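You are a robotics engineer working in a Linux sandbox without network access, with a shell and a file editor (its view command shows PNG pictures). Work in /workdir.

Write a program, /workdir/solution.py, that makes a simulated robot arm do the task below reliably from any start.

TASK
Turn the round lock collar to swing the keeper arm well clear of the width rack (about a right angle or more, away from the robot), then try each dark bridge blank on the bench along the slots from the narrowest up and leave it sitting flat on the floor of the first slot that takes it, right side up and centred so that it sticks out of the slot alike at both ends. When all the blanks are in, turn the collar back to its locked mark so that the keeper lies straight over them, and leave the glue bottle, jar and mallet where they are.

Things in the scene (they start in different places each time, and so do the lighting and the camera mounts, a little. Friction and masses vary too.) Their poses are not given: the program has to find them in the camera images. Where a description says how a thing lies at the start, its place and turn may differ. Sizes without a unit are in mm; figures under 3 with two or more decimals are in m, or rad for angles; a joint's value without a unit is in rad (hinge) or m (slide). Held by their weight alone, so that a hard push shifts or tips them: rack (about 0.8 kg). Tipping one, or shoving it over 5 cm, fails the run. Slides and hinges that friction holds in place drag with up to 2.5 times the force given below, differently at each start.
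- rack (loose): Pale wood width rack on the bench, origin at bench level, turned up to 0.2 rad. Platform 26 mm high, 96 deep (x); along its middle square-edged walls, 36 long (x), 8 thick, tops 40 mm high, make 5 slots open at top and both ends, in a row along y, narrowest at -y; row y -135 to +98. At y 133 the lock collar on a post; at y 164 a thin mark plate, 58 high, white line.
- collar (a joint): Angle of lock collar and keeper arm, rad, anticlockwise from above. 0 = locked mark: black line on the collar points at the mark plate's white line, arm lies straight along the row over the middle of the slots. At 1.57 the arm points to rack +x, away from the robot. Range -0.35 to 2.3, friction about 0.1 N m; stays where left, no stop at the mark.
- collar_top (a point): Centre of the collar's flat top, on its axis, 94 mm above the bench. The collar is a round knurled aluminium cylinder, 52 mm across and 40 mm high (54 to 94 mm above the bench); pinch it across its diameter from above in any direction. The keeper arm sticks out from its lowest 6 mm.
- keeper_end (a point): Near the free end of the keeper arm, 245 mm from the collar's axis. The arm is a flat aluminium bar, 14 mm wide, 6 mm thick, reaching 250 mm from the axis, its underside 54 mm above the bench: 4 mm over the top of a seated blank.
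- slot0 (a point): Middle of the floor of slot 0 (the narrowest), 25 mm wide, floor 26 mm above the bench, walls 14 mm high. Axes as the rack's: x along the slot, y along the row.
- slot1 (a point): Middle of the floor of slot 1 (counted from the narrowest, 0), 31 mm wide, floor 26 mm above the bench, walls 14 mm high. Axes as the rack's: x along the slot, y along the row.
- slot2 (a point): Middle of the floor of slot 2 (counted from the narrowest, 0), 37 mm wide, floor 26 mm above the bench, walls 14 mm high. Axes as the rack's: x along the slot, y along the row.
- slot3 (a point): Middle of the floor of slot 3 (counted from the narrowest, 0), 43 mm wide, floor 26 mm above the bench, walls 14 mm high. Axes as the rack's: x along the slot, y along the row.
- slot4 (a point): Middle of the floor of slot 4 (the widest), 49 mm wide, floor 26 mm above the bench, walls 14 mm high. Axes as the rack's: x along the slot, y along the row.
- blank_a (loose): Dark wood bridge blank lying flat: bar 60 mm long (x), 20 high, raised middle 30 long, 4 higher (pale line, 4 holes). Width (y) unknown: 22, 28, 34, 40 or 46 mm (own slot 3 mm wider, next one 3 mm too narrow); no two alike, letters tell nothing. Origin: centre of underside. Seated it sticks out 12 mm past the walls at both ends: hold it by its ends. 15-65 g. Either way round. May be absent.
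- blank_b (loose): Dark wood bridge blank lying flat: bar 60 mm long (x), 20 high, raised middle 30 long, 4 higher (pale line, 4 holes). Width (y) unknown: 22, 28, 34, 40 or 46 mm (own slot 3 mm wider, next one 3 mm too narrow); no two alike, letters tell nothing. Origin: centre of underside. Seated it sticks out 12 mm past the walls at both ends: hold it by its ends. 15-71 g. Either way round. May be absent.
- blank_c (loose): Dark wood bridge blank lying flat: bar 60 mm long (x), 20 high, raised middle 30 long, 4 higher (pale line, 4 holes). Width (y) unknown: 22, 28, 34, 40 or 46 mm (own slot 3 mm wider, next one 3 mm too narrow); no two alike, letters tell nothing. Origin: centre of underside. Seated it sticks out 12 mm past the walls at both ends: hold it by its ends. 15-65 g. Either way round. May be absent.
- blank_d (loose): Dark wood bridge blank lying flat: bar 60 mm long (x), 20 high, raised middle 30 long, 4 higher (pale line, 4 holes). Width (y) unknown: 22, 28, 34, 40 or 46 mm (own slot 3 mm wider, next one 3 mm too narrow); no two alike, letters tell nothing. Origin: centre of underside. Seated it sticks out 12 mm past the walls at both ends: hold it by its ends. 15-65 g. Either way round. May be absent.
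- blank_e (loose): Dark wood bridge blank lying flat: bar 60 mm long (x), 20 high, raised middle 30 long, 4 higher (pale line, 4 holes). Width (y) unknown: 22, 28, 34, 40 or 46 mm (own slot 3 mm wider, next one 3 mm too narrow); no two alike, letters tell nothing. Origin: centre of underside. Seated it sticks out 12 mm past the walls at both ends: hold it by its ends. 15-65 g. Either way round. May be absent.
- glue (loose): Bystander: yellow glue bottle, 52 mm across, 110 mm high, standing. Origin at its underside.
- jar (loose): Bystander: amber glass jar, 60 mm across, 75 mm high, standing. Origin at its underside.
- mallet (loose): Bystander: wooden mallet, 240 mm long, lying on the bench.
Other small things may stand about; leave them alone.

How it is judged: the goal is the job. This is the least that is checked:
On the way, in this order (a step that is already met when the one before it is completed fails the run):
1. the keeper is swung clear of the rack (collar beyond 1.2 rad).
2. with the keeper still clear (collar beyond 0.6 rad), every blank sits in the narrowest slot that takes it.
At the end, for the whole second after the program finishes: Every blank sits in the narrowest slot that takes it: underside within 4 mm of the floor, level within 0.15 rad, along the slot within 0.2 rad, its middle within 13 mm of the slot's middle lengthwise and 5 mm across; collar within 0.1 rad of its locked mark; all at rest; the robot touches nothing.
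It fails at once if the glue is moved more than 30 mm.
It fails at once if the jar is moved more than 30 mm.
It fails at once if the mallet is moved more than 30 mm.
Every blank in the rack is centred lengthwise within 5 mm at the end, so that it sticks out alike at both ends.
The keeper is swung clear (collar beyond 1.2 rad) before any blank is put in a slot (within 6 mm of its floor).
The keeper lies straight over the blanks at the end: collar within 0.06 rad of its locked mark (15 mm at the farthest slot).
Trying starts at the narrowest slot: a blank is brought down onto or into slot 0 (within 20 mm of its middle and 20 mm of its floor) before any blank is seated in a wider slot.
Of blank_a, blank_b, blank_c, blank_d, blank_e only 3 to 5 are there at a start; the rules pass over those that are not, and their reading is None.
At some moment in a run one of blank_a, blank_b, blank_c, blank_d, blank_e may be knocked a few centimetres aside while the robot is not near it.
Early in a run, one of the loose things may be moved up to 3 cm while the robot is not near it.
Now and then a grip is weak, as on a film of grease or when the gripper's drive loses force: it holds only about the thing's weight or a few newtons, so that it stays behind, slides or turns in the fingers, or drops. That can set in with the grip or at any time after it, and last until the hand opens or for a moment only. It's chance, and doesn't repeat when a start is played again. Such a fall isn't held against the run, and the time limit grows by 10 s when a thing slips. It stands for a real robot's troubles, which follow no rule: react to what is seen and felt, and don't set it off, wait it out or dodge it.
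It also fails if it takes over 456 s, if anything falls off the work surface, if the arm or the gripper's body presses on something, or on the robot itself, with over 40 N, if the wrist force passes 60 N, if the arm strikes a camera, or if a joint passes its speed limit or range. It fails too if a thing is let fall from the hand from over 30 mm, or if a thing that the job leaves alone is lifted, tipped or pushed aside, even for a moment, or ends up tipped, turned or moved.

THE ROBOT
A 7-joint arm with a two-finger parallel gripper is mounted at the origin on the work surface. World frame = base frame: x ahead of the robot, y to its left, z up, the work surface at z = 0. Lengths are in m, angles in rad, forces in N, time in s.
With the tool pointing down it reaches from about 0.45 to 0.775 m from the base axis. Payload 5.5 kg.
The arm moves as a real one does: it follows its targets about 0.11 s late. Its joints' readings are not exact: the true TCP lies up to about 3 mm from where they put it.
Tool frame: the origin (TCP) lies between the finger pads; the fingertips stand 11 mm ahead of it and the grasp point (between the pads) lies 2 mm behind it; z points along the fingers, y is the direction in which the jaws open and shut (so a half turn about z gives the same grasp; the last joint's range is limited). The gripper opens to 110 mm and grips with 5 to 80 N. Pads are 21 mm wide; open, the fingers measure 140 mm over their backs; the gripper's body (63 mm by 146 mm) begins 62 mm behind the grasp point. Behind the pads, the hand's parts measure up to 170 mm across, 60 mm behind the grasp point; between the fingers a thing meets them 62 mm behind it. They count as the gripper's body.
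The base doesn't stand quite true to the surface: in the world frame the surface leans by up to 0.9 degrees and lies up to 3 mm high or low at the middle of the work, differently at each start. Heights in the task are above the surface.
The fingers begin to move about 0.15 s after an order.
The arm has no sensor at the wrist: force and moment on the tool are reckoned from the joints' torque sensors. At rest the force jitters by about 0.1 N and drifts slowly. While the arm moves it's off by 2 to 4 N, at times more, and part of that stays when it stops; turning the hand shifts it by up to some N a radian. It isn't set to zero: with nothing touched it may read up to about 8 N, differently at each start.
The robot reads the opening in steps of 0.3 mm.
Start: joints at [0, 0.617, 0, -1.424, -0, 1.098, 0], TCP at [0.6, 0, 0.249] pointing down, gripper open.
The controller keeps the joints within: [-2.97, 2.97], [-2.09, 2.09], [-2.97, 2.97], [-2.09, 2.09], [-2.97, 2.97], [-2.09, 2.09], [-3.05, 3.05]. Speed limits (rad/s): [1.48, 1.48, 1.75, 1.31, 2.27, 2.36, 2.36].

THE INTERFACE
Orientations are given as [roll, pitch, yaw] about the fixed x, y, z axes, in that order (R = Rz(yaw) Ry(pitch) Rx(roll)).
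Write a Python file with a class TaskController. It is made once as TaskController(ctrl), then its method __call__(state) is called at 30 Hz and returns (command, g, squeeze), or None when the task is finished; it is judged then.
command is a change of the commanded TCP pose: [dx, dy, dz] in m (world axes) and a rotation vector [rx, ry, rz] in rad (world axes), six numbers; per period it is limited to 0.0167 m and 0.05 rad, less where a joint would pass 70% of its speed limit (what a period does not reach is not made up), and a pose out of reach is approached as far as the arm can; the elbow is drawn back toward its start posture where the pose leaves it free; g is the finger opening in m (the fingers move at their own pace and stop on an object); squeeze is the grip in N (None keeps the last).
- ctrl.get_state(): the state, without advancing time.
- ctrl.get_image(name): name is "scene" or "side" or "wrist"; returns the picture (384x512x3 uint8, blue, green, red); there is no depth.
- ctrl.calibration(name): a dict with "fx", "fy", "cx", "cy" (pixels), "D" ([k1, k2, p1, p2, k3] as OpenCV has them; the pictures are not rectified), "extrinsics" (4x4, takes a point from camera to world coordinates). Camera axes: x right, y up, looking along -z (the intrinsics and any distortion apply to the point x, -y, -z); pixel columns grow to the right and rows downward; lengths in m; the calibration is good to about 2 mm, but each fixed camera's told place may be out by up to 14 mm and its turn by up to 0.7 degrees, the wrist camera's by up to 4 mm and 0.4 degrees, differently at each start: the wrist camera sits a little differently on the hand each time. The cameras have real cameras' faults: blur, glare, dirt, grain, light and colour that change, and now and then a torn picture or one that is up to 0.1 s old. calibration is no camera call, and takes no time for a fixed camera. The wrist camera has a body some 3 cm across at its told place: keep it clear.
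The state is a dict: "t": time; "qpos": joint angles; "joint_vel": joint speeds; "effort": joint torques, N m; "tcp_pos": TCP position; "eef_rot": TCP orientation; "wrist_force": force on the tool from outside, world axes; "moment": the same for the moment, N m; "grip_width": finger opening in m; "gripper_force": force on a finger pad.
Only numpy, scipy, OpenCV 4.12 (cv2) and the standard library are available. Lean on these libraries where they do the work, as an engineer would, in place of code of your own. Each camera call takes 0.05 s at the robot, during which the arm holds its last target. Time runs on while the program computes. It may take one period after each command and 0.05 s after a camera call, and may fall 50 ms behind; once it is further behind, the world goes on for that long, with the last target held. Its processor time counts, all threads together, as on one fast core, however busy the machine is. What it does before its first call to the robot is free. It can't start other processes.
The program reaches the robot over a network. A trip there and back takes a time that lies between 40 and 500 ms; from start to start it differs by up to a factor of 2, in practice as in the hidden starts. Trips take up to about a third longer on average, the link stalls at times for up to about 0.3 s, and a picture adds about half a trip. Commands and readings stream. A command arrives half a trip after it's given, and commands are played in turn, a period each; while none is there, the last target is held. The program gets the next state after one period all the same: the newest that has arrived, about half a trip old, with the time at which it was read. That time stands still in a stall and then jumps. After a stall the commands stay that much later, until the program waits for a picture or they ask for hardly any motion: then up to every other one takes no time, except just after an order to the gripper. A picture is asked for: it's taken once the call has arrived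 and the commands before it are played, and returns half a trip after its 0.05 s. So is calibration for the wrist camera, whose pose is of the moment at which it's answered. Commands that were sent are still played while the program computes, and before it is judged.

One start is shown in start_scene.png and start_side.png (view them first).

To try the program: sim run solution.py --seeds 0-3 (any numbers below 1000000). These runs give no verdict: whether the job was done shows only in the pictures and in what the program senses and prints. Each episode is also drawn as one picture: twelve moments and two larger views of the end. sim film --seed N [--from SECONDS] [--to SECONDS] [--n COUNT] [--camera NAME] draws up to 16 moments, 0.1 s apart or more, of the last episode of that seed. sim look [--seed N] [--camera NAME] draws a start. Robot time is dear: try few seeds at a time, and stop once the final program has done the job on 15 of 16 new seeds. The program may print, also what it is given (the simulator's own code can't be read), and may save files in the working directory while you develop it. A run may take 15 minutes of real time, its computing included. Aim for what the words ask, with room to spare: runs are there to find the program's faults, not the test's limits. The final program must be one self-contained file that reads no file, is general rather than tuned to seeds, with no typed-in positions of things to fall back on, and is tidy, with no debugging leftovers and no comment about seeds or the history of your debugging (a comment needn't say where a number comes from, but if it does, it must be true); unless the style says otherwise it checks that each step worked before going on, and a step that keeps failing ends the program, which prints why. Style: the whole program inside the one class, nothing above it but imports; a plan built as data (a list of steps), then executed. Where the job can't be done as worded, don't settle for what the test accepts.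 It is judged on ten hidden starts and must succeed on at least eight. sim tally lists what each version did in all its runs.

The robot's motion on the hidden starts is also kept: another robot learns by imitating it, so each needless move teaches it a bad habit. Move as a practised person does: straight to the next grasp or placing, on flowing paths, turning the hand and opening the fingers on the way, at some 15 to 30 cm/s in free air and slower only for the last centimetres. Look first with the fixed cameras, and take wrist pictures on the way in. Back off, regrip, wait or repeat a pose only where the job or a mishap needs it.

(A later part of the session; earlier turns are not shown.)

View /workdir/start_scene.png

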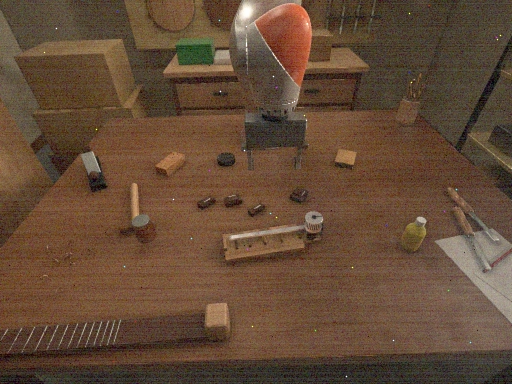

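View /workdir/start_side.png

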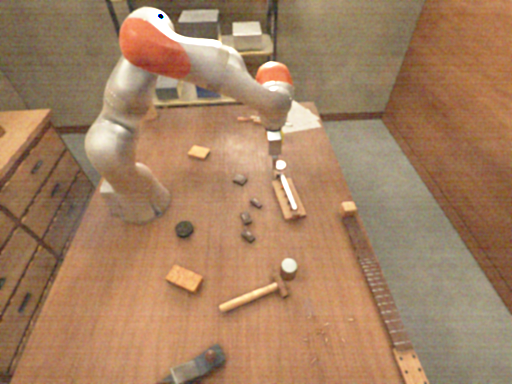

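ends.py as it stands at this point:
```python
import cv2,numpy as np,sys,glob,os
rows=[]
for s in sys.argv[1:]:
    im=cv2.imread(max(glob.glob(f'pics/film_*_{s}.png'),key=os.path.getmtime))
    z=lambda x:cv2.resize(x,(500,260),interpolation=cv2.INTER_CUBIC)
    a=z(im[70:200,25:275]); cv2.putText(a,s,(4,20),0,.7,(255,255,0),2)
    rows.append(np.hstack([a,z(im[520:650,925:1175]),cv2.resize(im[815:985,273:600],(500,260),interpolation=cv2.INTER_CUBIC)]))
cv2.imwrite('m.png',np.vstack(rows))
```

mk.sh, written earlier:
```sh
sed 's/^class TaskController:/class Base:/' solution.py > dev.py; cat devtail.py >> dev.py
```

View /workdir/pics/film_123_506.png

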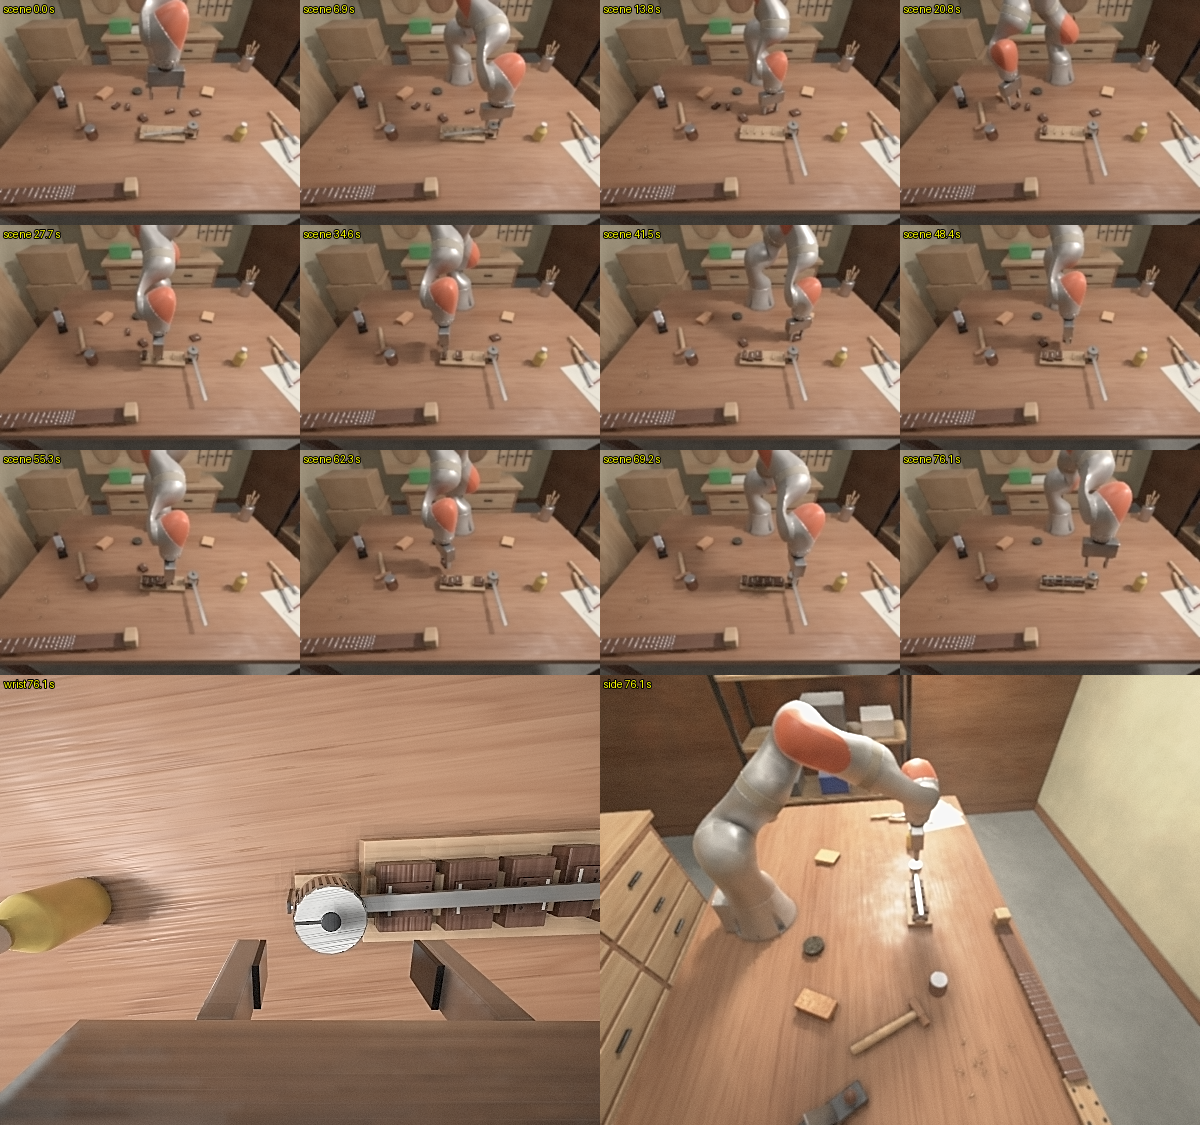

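```bash
cd /workdir && sim film --seed 506 --from 25 --to 70 --n 16 --camera wrist
```

```text
picture: /workdir/pics/part_7_506.png
```

View /workdir/pics/part_7_506.png

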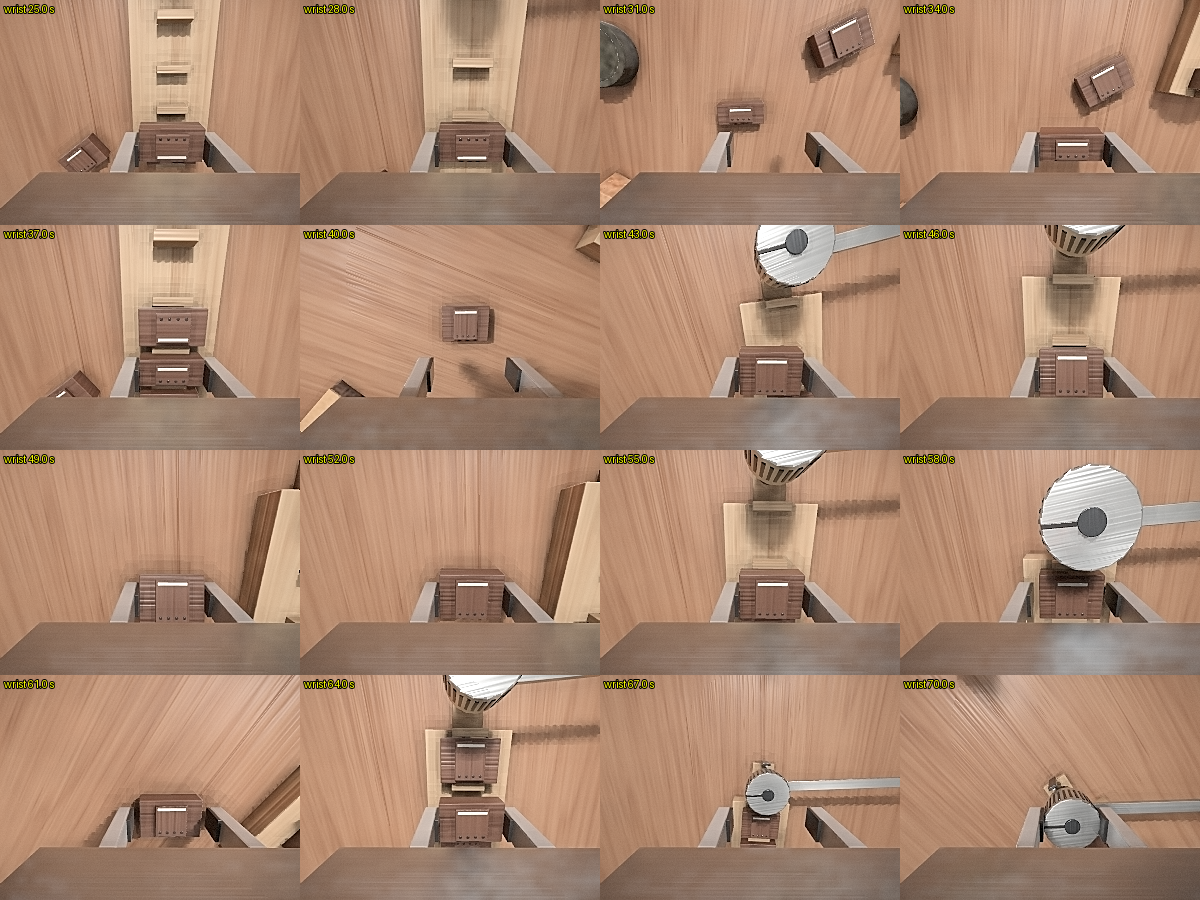

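```bash
cd /workdir && sim film --seed 506 --from 37.2 --to 39.45 --n 16 --camera wrist
```

```text
picture: /workdir/pics/part_8_506.png
```

View /workdir/pics/part_8_506.png

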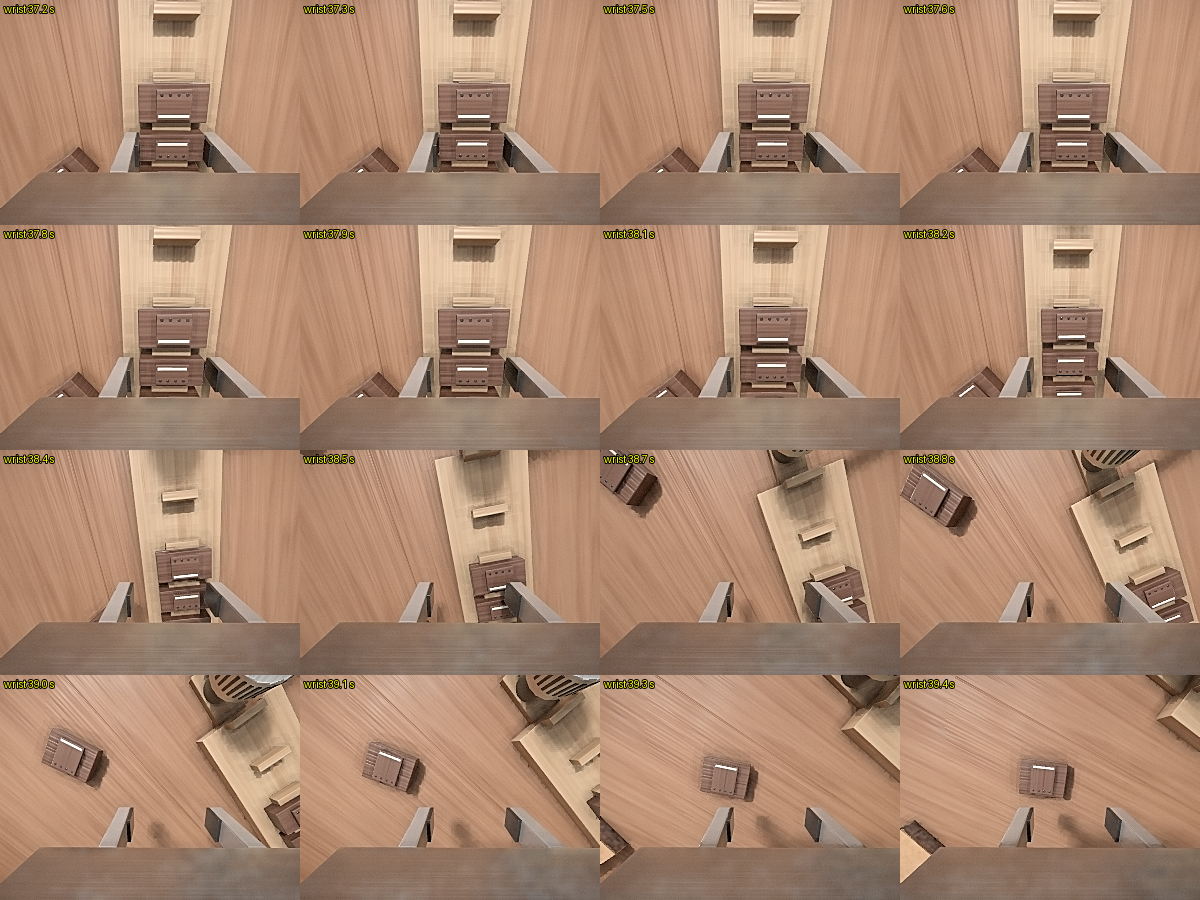

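```bash
cd /workdir && sim film --seed 506 --from 61.3 --to 63.55 --n 16 --camera wrist; sim film --seed 506 --from 58.3 --to 60.55 --n 16 --camera wrist
```

```text
picture: /workdir/pics/part_9_506.png
picture: /workdir/pics/part_10_506.png
```

View /workdir/pics/part_9_506.png

View /workdir/pics/part_10_506.png

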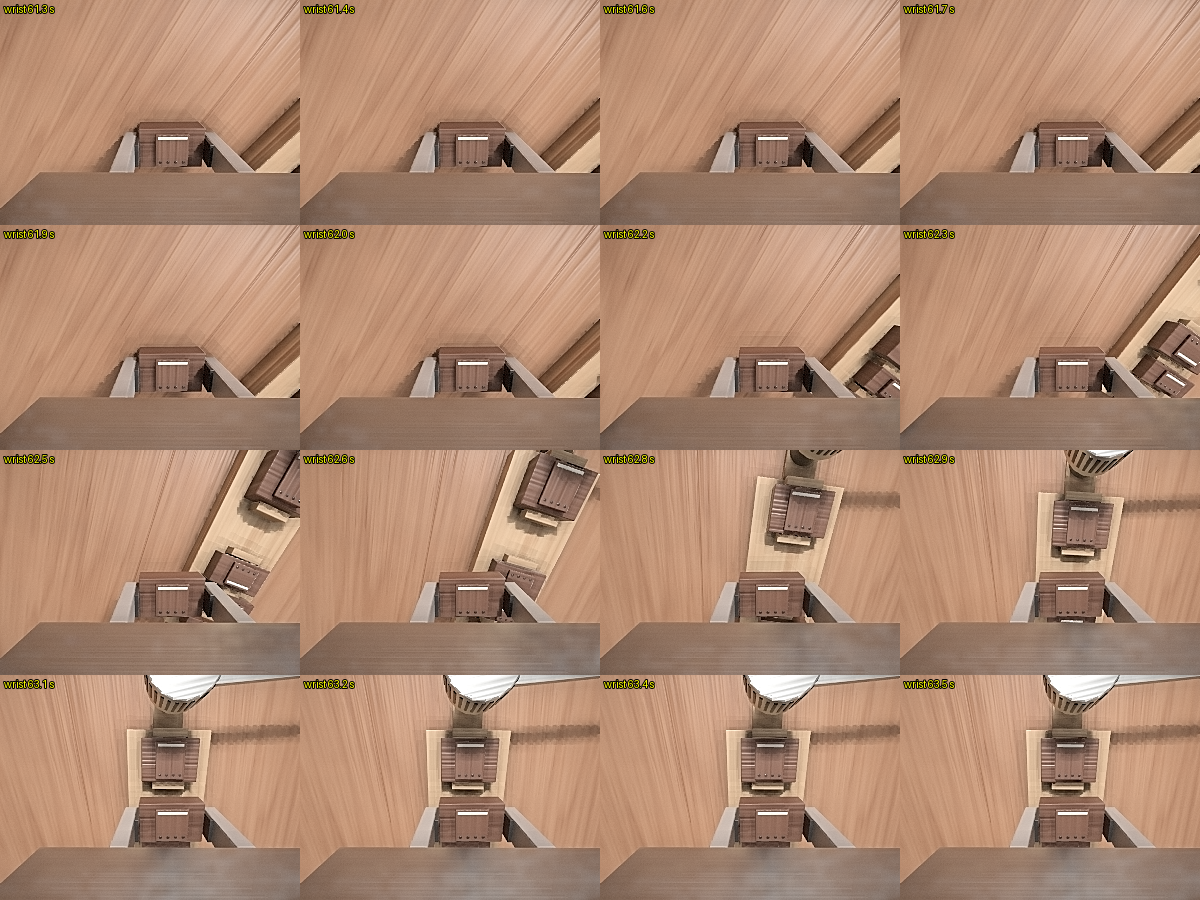

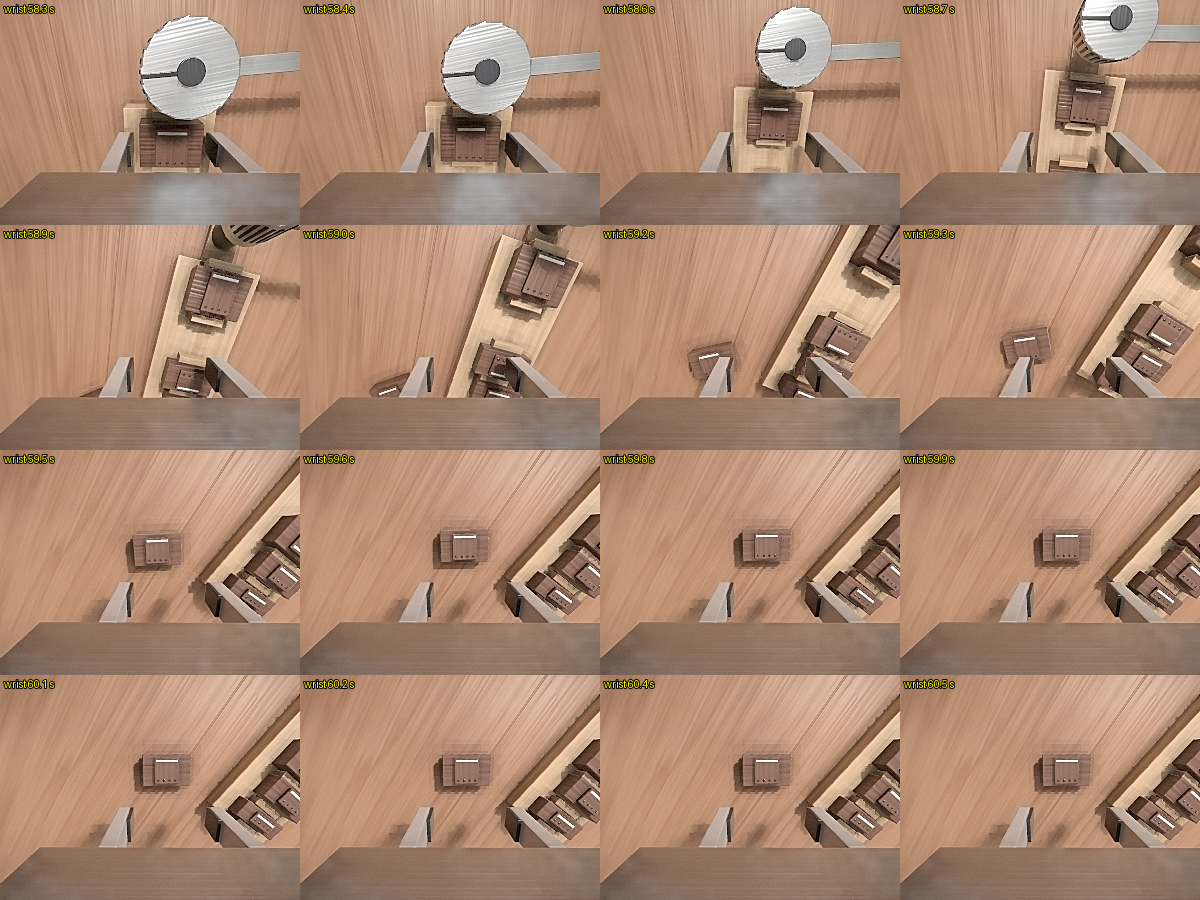

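```bash
cd /workdir && for t in 38.25 59.25 62.3 67.6; do sim film --seed 506 --from $t --to $t --n 1 --camera wrist; done; sim film --seed 506 --from 62.2 --to 62.9 --n 8 --camera side; python3 - <<E
import cv2,glob,os,numpy as np
fs=sorted(glob.glob('pics/part_*_506.png'),key=os.path.getmtime)[-5:]
print(fs,[cv2.imread(f).shape for f in fs])
a=[cv2.resize(cv2.imread(f)[100:370,240:600],None,fx=2,fy=2,interpolation=cv2.INTER_CUBIC) for f in fs[:4]]
cv2.imwrite('m.png',np.vstack([np.hstack(a[:2]),np.hstack(a[2:])]))
E
```

```text
picture: /workdir/pics/part_11_506.png
picture: /workdir/pics/part_12_506.png
picture: /workdir/pics/part_13_506.png
picture: /workdir/pics/part_14_506.png
picture: /workdir/pics/part_15_506.png
['pics/part_11_506.png', 'pics/part_12_506.png', 'pics/part_13_506.png', 'pics/part_14_506.png', 'pics/part_15_506.png'] [(450, 1200, 3), (450, 1200, 3), (450, 1200, 3), (450, 1200, 3), (900, 1200, 3)]
```

View /workdir/m.png

View /workdir/pics/part_15_506.png

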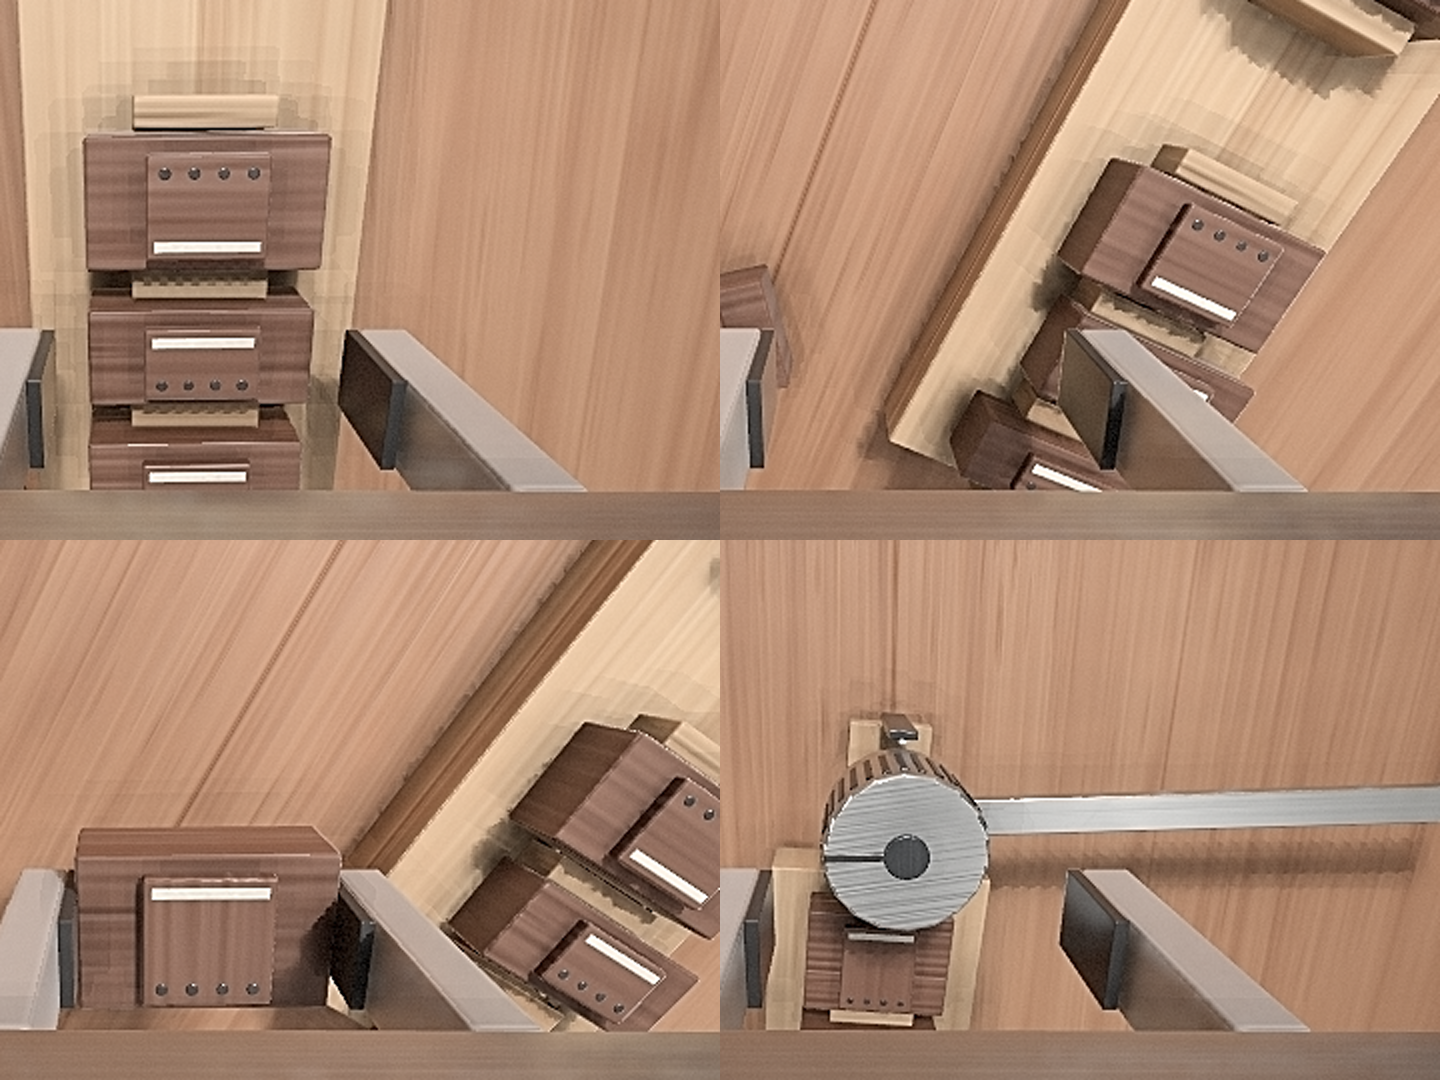

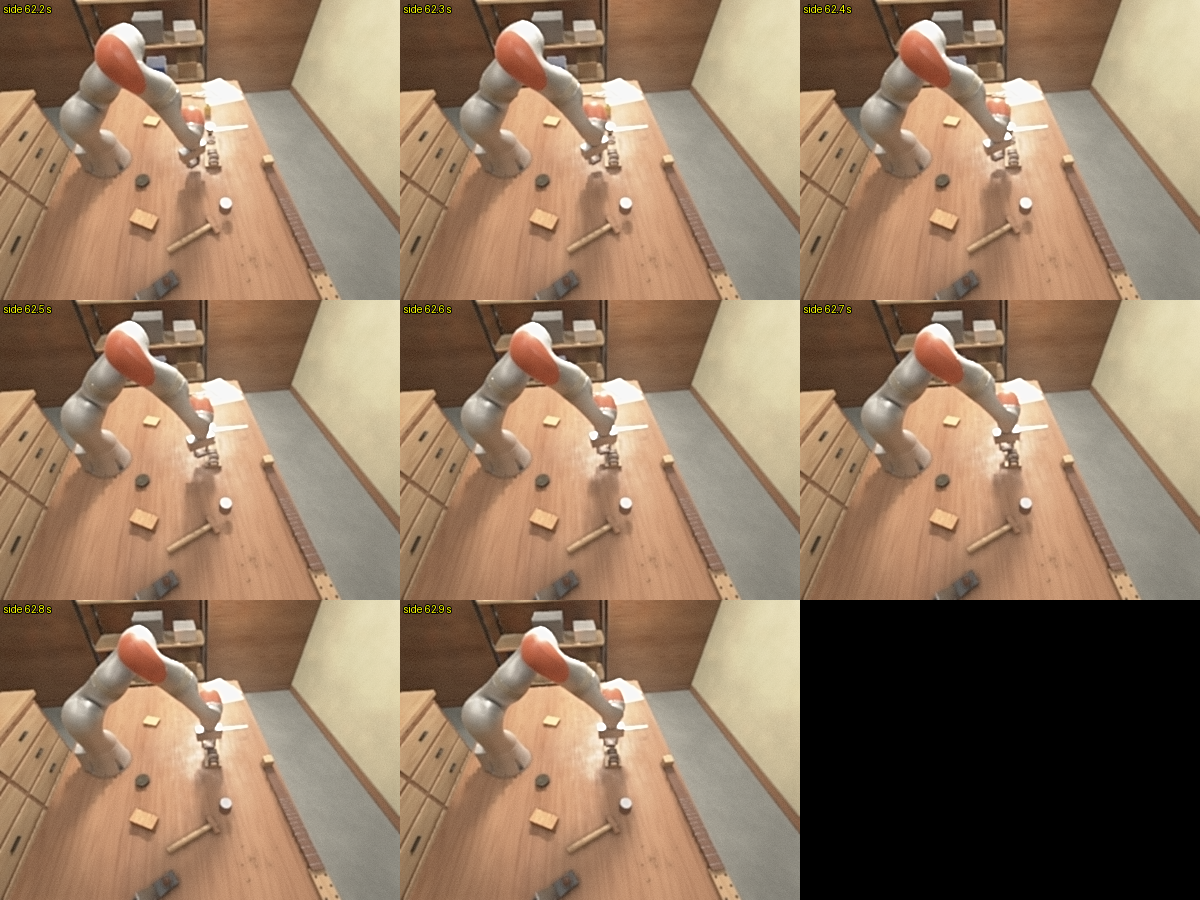

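```bash
cd /workdir && cat devtail.py mk.sh t18.py; ls data r3 | head -60; sh mk.sh; sim run dev.py --seeds 506 | grep -v drawn; python3 ends.py 506; ls -t data | head -2
```

```text

import pickle, time, copy
np.set_printoptions(precision=4,suppress=True,linewidth=200)
class TaskController(Base):
    def __init__(s,c):
        s.rec=[]; s.log=[]; s.raw=None
        class P:
            get_state=staticmethod(c.get_state); calibration=staticmethod(c.calibration)
            @staticmethod
            def get_image(n): s.raw=c.get_image(n); return s.raw
        super().__init__(P)
    def __call__(s,st):
        try: o=super().__call__(st)
        except Exception:
            import traceback; print(traceback.format_exc()); o=None
        s.log.append((st,s.pose.copy(),s.gap))
        if o is None:
            tag='%.3f_%.3f'%(tuple(s.rec[0]['state']['wrist_force'][:2])); f=f'data/run_{time.time():.2f}.pk'; print('saved',f)
            pickle.dump((s.rec,s.log,s.cameras),open(f,'wb'))
        return o
    def p(s,*a): print('%5.1f'%s.state['t'],*a)
    def _picture(s,n):
        v=super()._picture(n); s.rec.append(dict(name=n,raw=s.raw,state=s.state,calls=[])); return v
    def snap(s,what,*a):
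        s.rec[-1]['calls'].append((what,copy.deepcopy((a,s.rack,s.seated,s.blanks,s.bottle,s.jar,s.bystanders))))
    def _track_rack(s,v,*a,**k):
        s.snap('rack',*a); r=s.rack.copy(); super()._track_rack(v,*a,**k); s.p('  rack d',((s.rack-r)*1e3).round(1),'abs',(s.rack[[2,4,5]]*1e3).round(1),round(s.ps,2))
    def _fit_rack(s,*a):
        f=super()._fit_rack(*a); s.ps=f.plain_score; return f
    def _track_keeper(s,v):
        s.snap('keeper'); r=s.rack.copy(); super()._track_keeper(v); s.p('  keeper',s.rack[6].round(3),((s.rack-r)[:2]*1e3).round(1))
    def _identify(s,v,b,r):
        s.snap('identify',b,r); w=b.width; o=super()._identify(v,b,r)
        if r>.03: s.p('identify',o,b.frame[:3,3],w,'->',b.width,round(b.lift,4),s.mg(b))
        return o
    def _measure_in_hand(s,v,b):
        s.snap('hand',b); a=b.in_hand[:3,3].copy(); o=super()._measure_in_hand(v,b); s.p('  in hand',o,b.width,(a*1e3).round(1),(b.in_hand[:3,3]*1e3).round(1),s.mg(b)); return o
    def _measure_in_slot(s,v,b,k):
        s.snap('slot',b,k); o=super()._measure_in_slot(v,b,k); s.p('  in slot',k,None if o is None else ((o[:2,3]-[0,s.SLOT_Y[k]])*1e3).round(1),'fz',round(s.state['wrist_force'][2]-s.f0,1)); return o
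    def _arrive(s):
        yield from super()._arrive(); s.pk.append(round(s.state['wrist_force'][2]-s.rest_force[2],1))
    pk=[]
    def _try_slot(s,b,k,sh,fit):
        s.pk=[]; s.f0=s.rest_force[2]; o=yield from super()._try_slot(b,k,sh,fit); s.p('  try',k,round(sh,4),fit,o,[float(x) for x in s.pk]); return o
    def mg(s,b): return None if b.scores is None else (round(float(b.scores.max()),2),round(float(np.diff(np.sort(b.scores.ravel())[-2:])[0]),2))
    def _identify_toppled(s,v,b,r):
        s.snap('toppled',b,r); o=super()._identify_toppled(v,b,r); s.p('toppled',o,b.frame[:3,3],b.lift); return o
    def _rearrange(s,b):
        s.p('rearrange',b.upright,b.lift,s._clearance([s._grasp_pose(b)],.073,b)); yield from super()._rearrange(b)
sed 's/^class TaskController:/class Base:/' solution.py > dev.py; cat devtail.py >> dev.py
from rep import *
rec,log,cams=pickle.load(open(sys.argv[1],'rb')); t0,t1=map(float,sys.argv[2:4])
for st,pose,gap in log[::int(sys.argv[4]) if len(sys.argv)>4 else 2]:
    if t0<st['t']<t1: print('%.2f'%st['t'],np.array(st['tcp_pos'])*1e3,pose[2].round(4),np.array(st['wrist_force']).round(1),np.array(st['moment']),round(st['grip_width']*1e3,1),round(st['gripper_force'],1))
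data:
probe2.pk
run_1799226303.08.pk
run_1799226305.94.pk
start_1799220760.749.pk
start_1799220761.153.pk
start_1799220813.379.pk
start_1799220813.507.pk
start_1799220814.064.pk
start_1799220814.084.pk
start_1799220816.860.pk
start_1799220817.591.pk
start_1799220817.881.pk
start_1799220817.932.pk
start_1799220821.099.pk
start_1799220821.339.pk
start_1799220821.460.pk
start_1799220821.872.pk
start_1799220824.501.pk
start_1799220824.720.pk

r3:
run_1799222938.25.pk
run_1799222959.97.pk
run_1799222976.15.pk
run_1799223216.26.pk
run_1799223217.75.pk
run_1799223231.95.pk
run_1799223270.48.pk
run_1799223561.15.pk
run_1799223565.52.pk
run_1799223565.61.pk
run_1799223566.24.pk
run_1799223852.78.pk
run_1799223866.58.pk
run_1799223891.23.pk
run_1799223990.64.pk
run_1799224006.75.pk
run_1799224032.91.pk
run_1799224044.38.pk
run_1799224047.26.pk
run_1799224138.10.pk
run_1799224145.16.pk
run_1799224152.03.pk
run_1799224163.30.pk
run_1799224174.92.pk
run_1799224524.00.pk
run_1799224663.58.pk
run_1799225018.57.pk
run_1799225022.90.pk
run_1799225031.22.pk
run_1799226249.05.pk
seed 506: ran (76.23 s, 1.58 s of it while the program computed)
  peaks (forces smoothed over 0.04 s; joint_speed as a share of its limit): {'wrist_N': 23.65, 'joint_speed': 0.57}
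  printed:
      4.7   rack d [ 0.5  2.2  0.1 -4.1  0.1 -0.1 -3.9] abs [ 3.   3.1 -4.8] 0.67
      4.7   keeper 0.186 [-1.3 -0.3]
      6.1   rack d [ 1.6  0.8 -0.3 -1.1  0.1 -0.1 16.1] abs [ 2.8  3.1 -4.9] 0.68
      6.1   keeper 0.204 [-0.3 -0.6]
      9.4   keeper 1.643 [-2.2  0.9]
     12.7 identify True [0.4331 0.0516 0.0033] 0.022 -> 0.022 0.0 (1.56, 0.16)
     16.2   in hand True 0.022 [  0.   0. -18.] [ -0.6   0.2 -20.9] (2.67, 0.38)
     16.2   rack d [ 2.4 -2.7 -1.5 16.2  0.3 -0.   0. ] abs [ 1.3  3.4 -4.9] 0.68
     17.6   try 0 0.0 True True [0.5]
     19.0   in slot 0 [ 0.1 -0.2] fz 0.9
     21.5 identify True [ 0.372  -0.3035  0.0037] 0.028 -> 0.028 0.0 (1.94, 0.1)
     21.5 identify True [ 0.3846 -0.22    0.0032] 0.028 -> 0.028 0.0 (1.86, 0.06)
     25.5   in hand True 0.034 [  0.1  -0.1 -18.1] [  2.7  -0.1 -17.3] (3.02, 0.26)
     25.5   rack d [ 0.1  0.3 -1.  -1.2  0.1 -0.1  0. ] abs [ 0.3  3.5 -5. ] 0.73
     26.4   try 1 0.0 False False [22.5]
     27.9   try 2 0.0 True True [-0.6]
     29.1   in slot 2 [-0.3  0.4] fz 0.2
     31.7 identify True [ 0.3847 -0.2209  0.0023] 0.028 -> 0.028 0.0 (1.82, 0.01)
     35.3   in hand True 0.028 [ -0.   -0.  -18.1] [ -0.3  -0.1 -18. ] (2.72, 0.04)
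     35.3   rack d [ 0.   0.2  0.5 -3.   0.5 -0.1  0. ] abs [ 0.8  4.  -5.1] 0.67
     36.3   try 1 0.0 True True [-1.7]
     37.6   in slot 1 [0.1 0.6] fz -0.4
     40.0 identify True [0.4505 0.2049 0.0006] 0.04 -> 0.04 0.0 (2.27, 0.16)
     43.6   in hand True 0.04 [  0.    0.  -18.1] [ -0.1   0.2 -20.5] (3.36, 0.15)
     43.6   rack d [-0.2 -0.3 -0.2  2.7 -0.7 -0.2  1.4] abs [ 0.5  3.3 -5.3] 0.73
     44.6   try 3 0.0 True False [7.9]
     45.8   try 3 -0.0018 True False [9.5]
     47.1   try 3 0.0018 True False [20.4]
    49.4 s, seat blank 4: the blank looks narrow enough but catches on slot 3
     50.8 identify True [0.4968 0.0177 0.0009] 0.04 -> 0.046 0.0 (2.46, 0.32)
     50.8 identify False [ 0.49   -0.1172  0.004 ] 0.04 -> 0.04 0.0 (1.47, 0.4)
     53.9   in hand True 0.046 [  0.  -0. -18.] [  0.1   0.  -18.9] (3.44, 0.43)
     53.9   rack d [-0.   1.  -0.1 -1.2 -0.6 -0.1 -0.3] abs [ 0.4  2.7 -5.4] 0.75
     54.8   try 3 0.0 False False [18.8]
     56.5   try 4 0.0 True True [0.4]
     57.8   in slot 4 [-0.2  0.8] fz 0.9
     60.1 identify True [ 0.4904 -0.1177  0.0015] 0.04 -> 0.04 0.0 (1.63, 0.03)
     63.4   in hand True 0.04 [ -0.   -0.  -18.1] [ -0.4  -0.  -18.2] (2.79, 0.24)
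     63.4   rack d [-0.2 -0.7  0.4  0.3 -0.5  0.4  2.2] abs [ 0.8  2.3 -5.1] 0.7
     64.5   try 3 0.0 True True [-1.6]
     65.8   in slot 3 [-0.4  0.6] fz -1.4
     67.6   rack d [ 0.   1.6 -0.   0.8 -0.  -0.1 -7.1] abs [ 0.8  2.3 -5.2] 0.69
     67.6   keeper 1.644 [-0.  -0.5]
     71.5   keeper 0.005 [0.5 0.1]
     71.5   rack d [-0.2  0.9 -0.  -4.9 -0.   0.  25.6] abs [ 0.8  2.2 -5.1] 0.69
     72.6   keeper 0.005 [-0.4 -1.1]
     72.6   rack d [-0.   1.   0.  -2.3 -0.   0.   1.5] abs [ 0.8  2.2 -5.1] 0.68
    done: slots [0, 1, 2, 3, 4] filled, collar at 0.007 rad
    saved data/run_1799226916.00.pk
1 run
run_1799226916.00.pk
run_1799226305.94.pk
```

```bash
cd /workdir && cat rep.py; python3 t18.py data/run_1799226916.00.pk 61.8 63.2 1; echo;  python3 t18.py data/run_1799226916.00.pk 37.6 38.8 1
```

View /workdir/m.png

```text
from util import *
import copy,sys
from solution import TaskController as TC
np.set_printoptions(precision=2,suppress=True,linewidth=200)
import types; sys.modules["program"]=types.SimpleNamespace(Base=TC)
def runs(): return sorted(glob.glob('/workdir/data/run_*.pk'))
class R(TC):
    def _fit(s,v,m,*a,**k):
        f=super()._fit(v,m,*a,**k); f.parts=m(f.values); s.fits.append(f); return f
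def calls(f,kinds):
    rec,log,cams=pickle.load(open(f,'rb'))
    for r in rec:
        for what,data in r['calls']:
            if what not in kinds: continue
            class F:
                get_state=staticmethod(lambda:r['state']); get_image=staticmethod(lambda n:r['raw'])
            c=R(F); c.cameras=cams; c.fits=[]
            a,c.rack,c.seated,c.blanks,c.bottle,c.jar,c.bystanders=copy.deepcopy(data)
            yield c,c._picture(r['name']),what,a,r['state']['t']
def draw(c,v,parts,k=2,crop=(100,100,420,310),txt='',sup=None,gam=1/2.2):
    im=cv2.resize((np.clip(v.image,0,1)**gam*255).astype(np.uint8),None,fx=k,fy=k,interpolation=cv2.INTER_CUBIC)
    e=c._outline_samples(parts,(384,512)); uv=np.vstack([p[0] for p in parts]); P=uv[e[:,0].astype(int)]*(1-e[:,2:3])+uv[e[:,1].astype(int)]*e[:,2:3]
    if len(P):
      off,st=c._edges_along(v.image,P,e[:,3:5],e[:,5:8],2); ok=(st*(abs(off)<1.3)).sum(1)>.2
      for p,o in zip(P,ok): cv2.circle(im,tuple(np.rint(((p+.5)*k-.5)*4).astype(int).tolist()),4,(0,255,0) if o else (255,0,255),-1,cv2.LINE_AA,2)
    im=im[crop[1]*k:crop[3]*k,crop[0]*k:crop[2]*k].copy(); cv2.putText(im,txt,(4,16),0,.55,(255,255,0),1,cv2.LINE_AA); return im
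def sheet(ims,n,f='m.png'):
    ims=ims+[ims[0]*0]*(-len(ims)%n); cv2.imwrite(f,np.vstack([np.hstack(ims[i:i+n]) for i in range(0,len(ims),n)]))
61.83 [ 490.33 -117.66   19.57] 0.0764 [0.1 1.2 1.7] [ 0.31 -0.18  0.  ] 60.0 14.0
61.87 [ 490.33 -117.67   19.57] 0.0764 [0.4 1.2 0.9] [ 0.3  -0.22 -0.01] 60.0 14.0
61.88 [ 490.34 -117.67   19.59] 0.0764 [ 0.7  1.1 -0.6] [ 0.29 -0.3  -0.  ] 60.0 14.0
61.88 [ 490.34 -117.67   19.59] 0.0764 [ 0.7  1.1 -0.6] [ 0.29 -0.3  -0.  ] 60.0 14.0
61.90 [ 490.3  -117.67   19.62] 0.0764 [ 1.1  0.6 -2.5] [ 0.24 -0.41  0.01] 60.0 14.0
61.93 [ 490.29 -117.67   19.91] 0.0764 [ 0.8  0.9 -3.4] [ 0.28 -0.4  -0.05] 60.0 14.0
61.97 [ 490.24 -117.66   20.78] 0.0764 [ 0.6  0.8 -4.4] [ 0.27 -0.41 -0.03] 60.0 14.0
62.00 [ 490.18 -117.63   22.6 ] 0.0764 [ 0.   0.4 -4.9] [ 0.26 -0.37 -0.05] 60.0 14.0
62.12 [ 491.27 -116.5    38.76] 0.0764 [-0.  -0.2 -4.6] [ 0.3  -0.52 -0.  ] 60.0 14.0
62.16 [ 493.05 -114.83   47.23] 0.0764 [-1.1 -0.6 -2.6] [ 0.23 -0.34 -0.14] 60.0 14.0
62.19 [ 495.3  -112.67   54.04] 0.0764 [-0.8 -1.7 -1.5] [ 0.17 -0.44  0.06] 60.0 14.0
62.23 [ 498.35 -109.67   60.3 ] 0.0764 [-0.6 -1.5 -1. ] [ 0.22 -0.54  0.04] 60.0 14.0
62.26 [ 502.18 -105.78   65.55] 0.0764 [-0.7 -2.1  0.7] [ 0.07 -0.36  0.12] 60.0 14.0
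62.29 [ 506.75 -101.07   69.57] 0.0764 [-1.  -2.   0.9] [-0.03 -0.27  0.21] 60.0 14.0
62.33 [511.93 -95.63  72.36] 0.0764 [-2.5 -1.1  1.5] [-0.04  0.09 -0.11] 60.0 14.0
62.36 [517.57 -89.66  74.1 ] 0.0764 [-2.  -1.1  0.7] [-0.   -0.01 -0.05] 60.0 14.0
62.39 [523.49 -83.29  75.11] 0.0764 [-0.6 -1.3 -1.1] [ 0.05 -0.36  0.16] 60.0 14.0
62.43 [531.09 -75.05  75.71] 0.0764 [ 0.5 -0.4 -1.6] [ 0.1  -0.39  0.09] 60.0 14.0
62.47 [537.34 -68.34  76.01] 0.0764 [ 1.  -0.3 -0.8] [ 0.05 -0.28  0.07] 60.0 14.0
62.50 [543.63 -61.58  76.17] 0.0764 [ 0.3 -0.  -1.1] [ 0.04 -0.24  0.05] 60.0 14.0
62.52 [548.39 -56.49  76.24] 0.0764 [-0.7  0.1 -2.2] [ 0.11 -0.34 -0.05] 60.0 14.0
62.56 [554.74 -49.71  76.3 ] 0.0764 [-0.8 -0.5 -2. ] [ 0.02 -0.28  0.12] 60.0 14.0
62.59 [561.1  -42.9   76.32] 0.0764 [ 0.1 -0.9 -2.2] [-0.01 -0.42  0.22] 60.0 14.0
62.62 [567.47 -36.1   76.34] 0.0764 [ 0.7 -2.  -1.7] [-0.14 -0.37  0.44] 60.0 14.0
62.65 [572.26 -30.99  76.35] 0.0764 [ 1.1 -1.8 -2.2] [-0.12 -0.51  0.42] 60.0 14.0
62.67 [575.45 -27.58  76.36] 0.0764 [ 0.4 -1.8 -1.6] [-0.16 -0.28  0.43] 60.0 14.0
62.70 [581.6  -20.98  76.38] 0.0764 [ 3.9  1.6 -2.3] [ 0.06 -0.67  0.42] 60.0 14.0
62.73 [586.76 -15.22  76.39] 0.0764 [ 1.1 -1.3 -3. ] [-0.1  -0.73  0.46] 60.0 14.0
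62.77 [591.69  -9.94  76.37] 0.0762 [-0.2 -1.9 -3.6] [-0.12 -0.75  0.29] 60.0 14.0

37.62 [616.33 -67.65  45.23] 0.0492 [-0.2  0.2 -0.4] [ 0.02 -0.1  -0.06] 73.1 0.0
37.66 [616.33 -67.65  45.22] 0.0535 [ 0.2  0.2 -0.4] [ 0.03 -0.09 -0.07] 73.1 0.0
37.69 [616.34 -67.64  45.23] 0.0591 [-0.1  0.2 -0.3] [ 0.02 -0.09 -0.07] 73.1 0.0
37.72 [616.33 -67.65  45.22] 0.0649 [ 0.1  0.1 -0.6] [ 0.03 -0.09 -0.07] 73.1 0.0
37.72 [616.33 -67.65  45.22] 0.0702 [ 0.1  0.1 -0.6] [ 0.03 -0.09 -0.07] 73.1 0.0
37.75 [616.33 -67.65  45.23] 0.074 [ 0.2  0.5 -0.5] [ 0.03 -0.09 -0.07] 73.1 0.0
37.78 [616.33 -67.64  45.23] 0.0761 [-0.   0.2 -0.4] [ 0.03 -0.1  -0.07] 73.1 0.0
37.82 [616.34 -67.65  45.23] 0.0768 [-0.1  0.3 -0.3] [ 0.03 -0.09 -0.07] 73.1 0.0
37.90 [616.33 -67.65  45.22] 0.0769 [ 0.1  0.3 -0.5] [ 0.02 -0.09 -0.06] 73.1 0.0
37.93 [616.33 -67.65  45.23] 0.077 [-0.   0.4 -0.4] [ 0.02 -0.1  -0.07] 73.1 0.0
37.97 [616.32 -67.65  45.24] 0.077 [ 0.   0.4 -0.5] [ 0.02 -0.09 -0.06] 73.1 0.0
37.98 [616.32 -67.65  45.25] 0.077 [ 0.2  0.3 -0.6] [ 0.01 -0.1  -0.05] 73.1 0.0
37.98 [616.31 -67.64  45.28] 0.0771 [ 0.1  0.3 -0.9] [ 0.02 -0.12 -0.06] 73.1 0.0
38.02 [616.27 -67.64  45.54] 0.0771 [ 0.3  0.5 -1.8] [ 0.01 -0.14 -0.05] 73.1 0.0
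38.05 [616.22 -67.63  46.4 ] 0.0772 [ 0.1  0.1 -3. ] [-0.02 -0.25  0.  ] 73.1 0.0
38.08 [616.13 -67.61  48.21] 0.0772 [-0.4  0.4 -3.6] [ 0.   -0.23 -0.05] 73.1 0.0
38.12 [616.05 -67.52  51.17] 0.0773 [ 0.1  0.5 -4.4] [ 0.01 -0.47 -0.12] 73.1 0.0
38.15 [615.92 -67.34  55.2 ] 0.0773 [ 0.4  0.7 -3.8] [ 0.04 -0.52 -0.26] 73.1 0.0
38.18 [615.57 -66.95  59.85] 0.0774 [ 0.4 -0.7 -2.5] [-0.07 -0.48 -0.07] 73.1 0.0
38.22 [615.   -66.09  64.6 ] 0.0774 [ 1.3 -0.9 -1.1] [-0.07 -0.58 -0.13] 73.1 0.0
38.29 [611.66 -61.49  72.6 ] 0.0775 [ 1.6 -2.4 -0.8] [-0.26 -0.78  0.12] 73.1 0.0
38.33 [608.97 -57.98  74.48] 0.0775 [ 1.8 -2.2 -0.9] [-0.25 -0.73  0.08] 73.1 0.0
38.36 [605.67 -53.69  75.6 ] 0.0776 [ 1.5 -0.  -1. ] [-0.06 -0.63 -0.14] 73.1 0.0
38.38 [602.93 -50.13  76.09] 0.0776 [ 1.3 -1.1 -2.3] [-0.18 -0.78 -0.04] 73.1 0.0
38.42 [598.83 -44.84  76.5 ] 0.0777 [ 1.5 -3.3 -1.2] [-0.34 -0.38  0.4 ] 73.1 0.0
38.45 [594.22 -38.87  76.73] 0.0777 [ 0.2 -1.9 -1.3] [-0.23 -0.33  0.22] 73.1 0.0
38.49 [587.97 -30.72  76.9 ] 0.0777 [ 0.6 -1.6 -1.4] [-0.19 -0.32  0.18] 73.1 0.0
38.52 [582.74 -23.91  76.99] 0.0778 [-0.5 -1.1 -0.5] [-0.13 -0.04  0.23] 73.1 0.0
38.56 [577.39 -16.96  77.07] 0.0778 [-0.   0.  -0.7] [-0.05 -0.11  0.01] 73.1 0.0
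38.59 [571.97  -9.94  77.12] 0.0779 [-0.5 -0.7 -0.5] [-0.09 -0.01  0.18] 73.1 0.0
38.61 [569.25  -6.42  77.16] 0.0779 [ 0.2 -0.2 -1.4] [-0.12 -0.31  0.01] 73.1 0.0
38.62 [567.89  -4.65  77.17] 0.078 [ 0.1 -0.2 -2. ] [-0.19 -0.46  0.01] 73.1 0.0
38.65 [562.41   2.41  77.23] 0.078 [ 0.8 -1.  -1.8] [-0.3  -0.53  0.17] 73.1 0.0
38.68 [556.93   9.48  77.29] 0.0781 [-0.3 -1.1 -2. ] [-0.3  -0.34  0.3 ] 73.1 0.0
38.72 [551.45  16.55  77.34] 0.0781 [-0.9 -1.8 -2.4] [-0.41 -0.41  0.4 ] 73.1 0.0
38.77 [541.82  28.93  77.42] 0.0782 [-0.7 -2.1 -1.7] [-0.42 -0.29  0.49] 73.1 0.0
```

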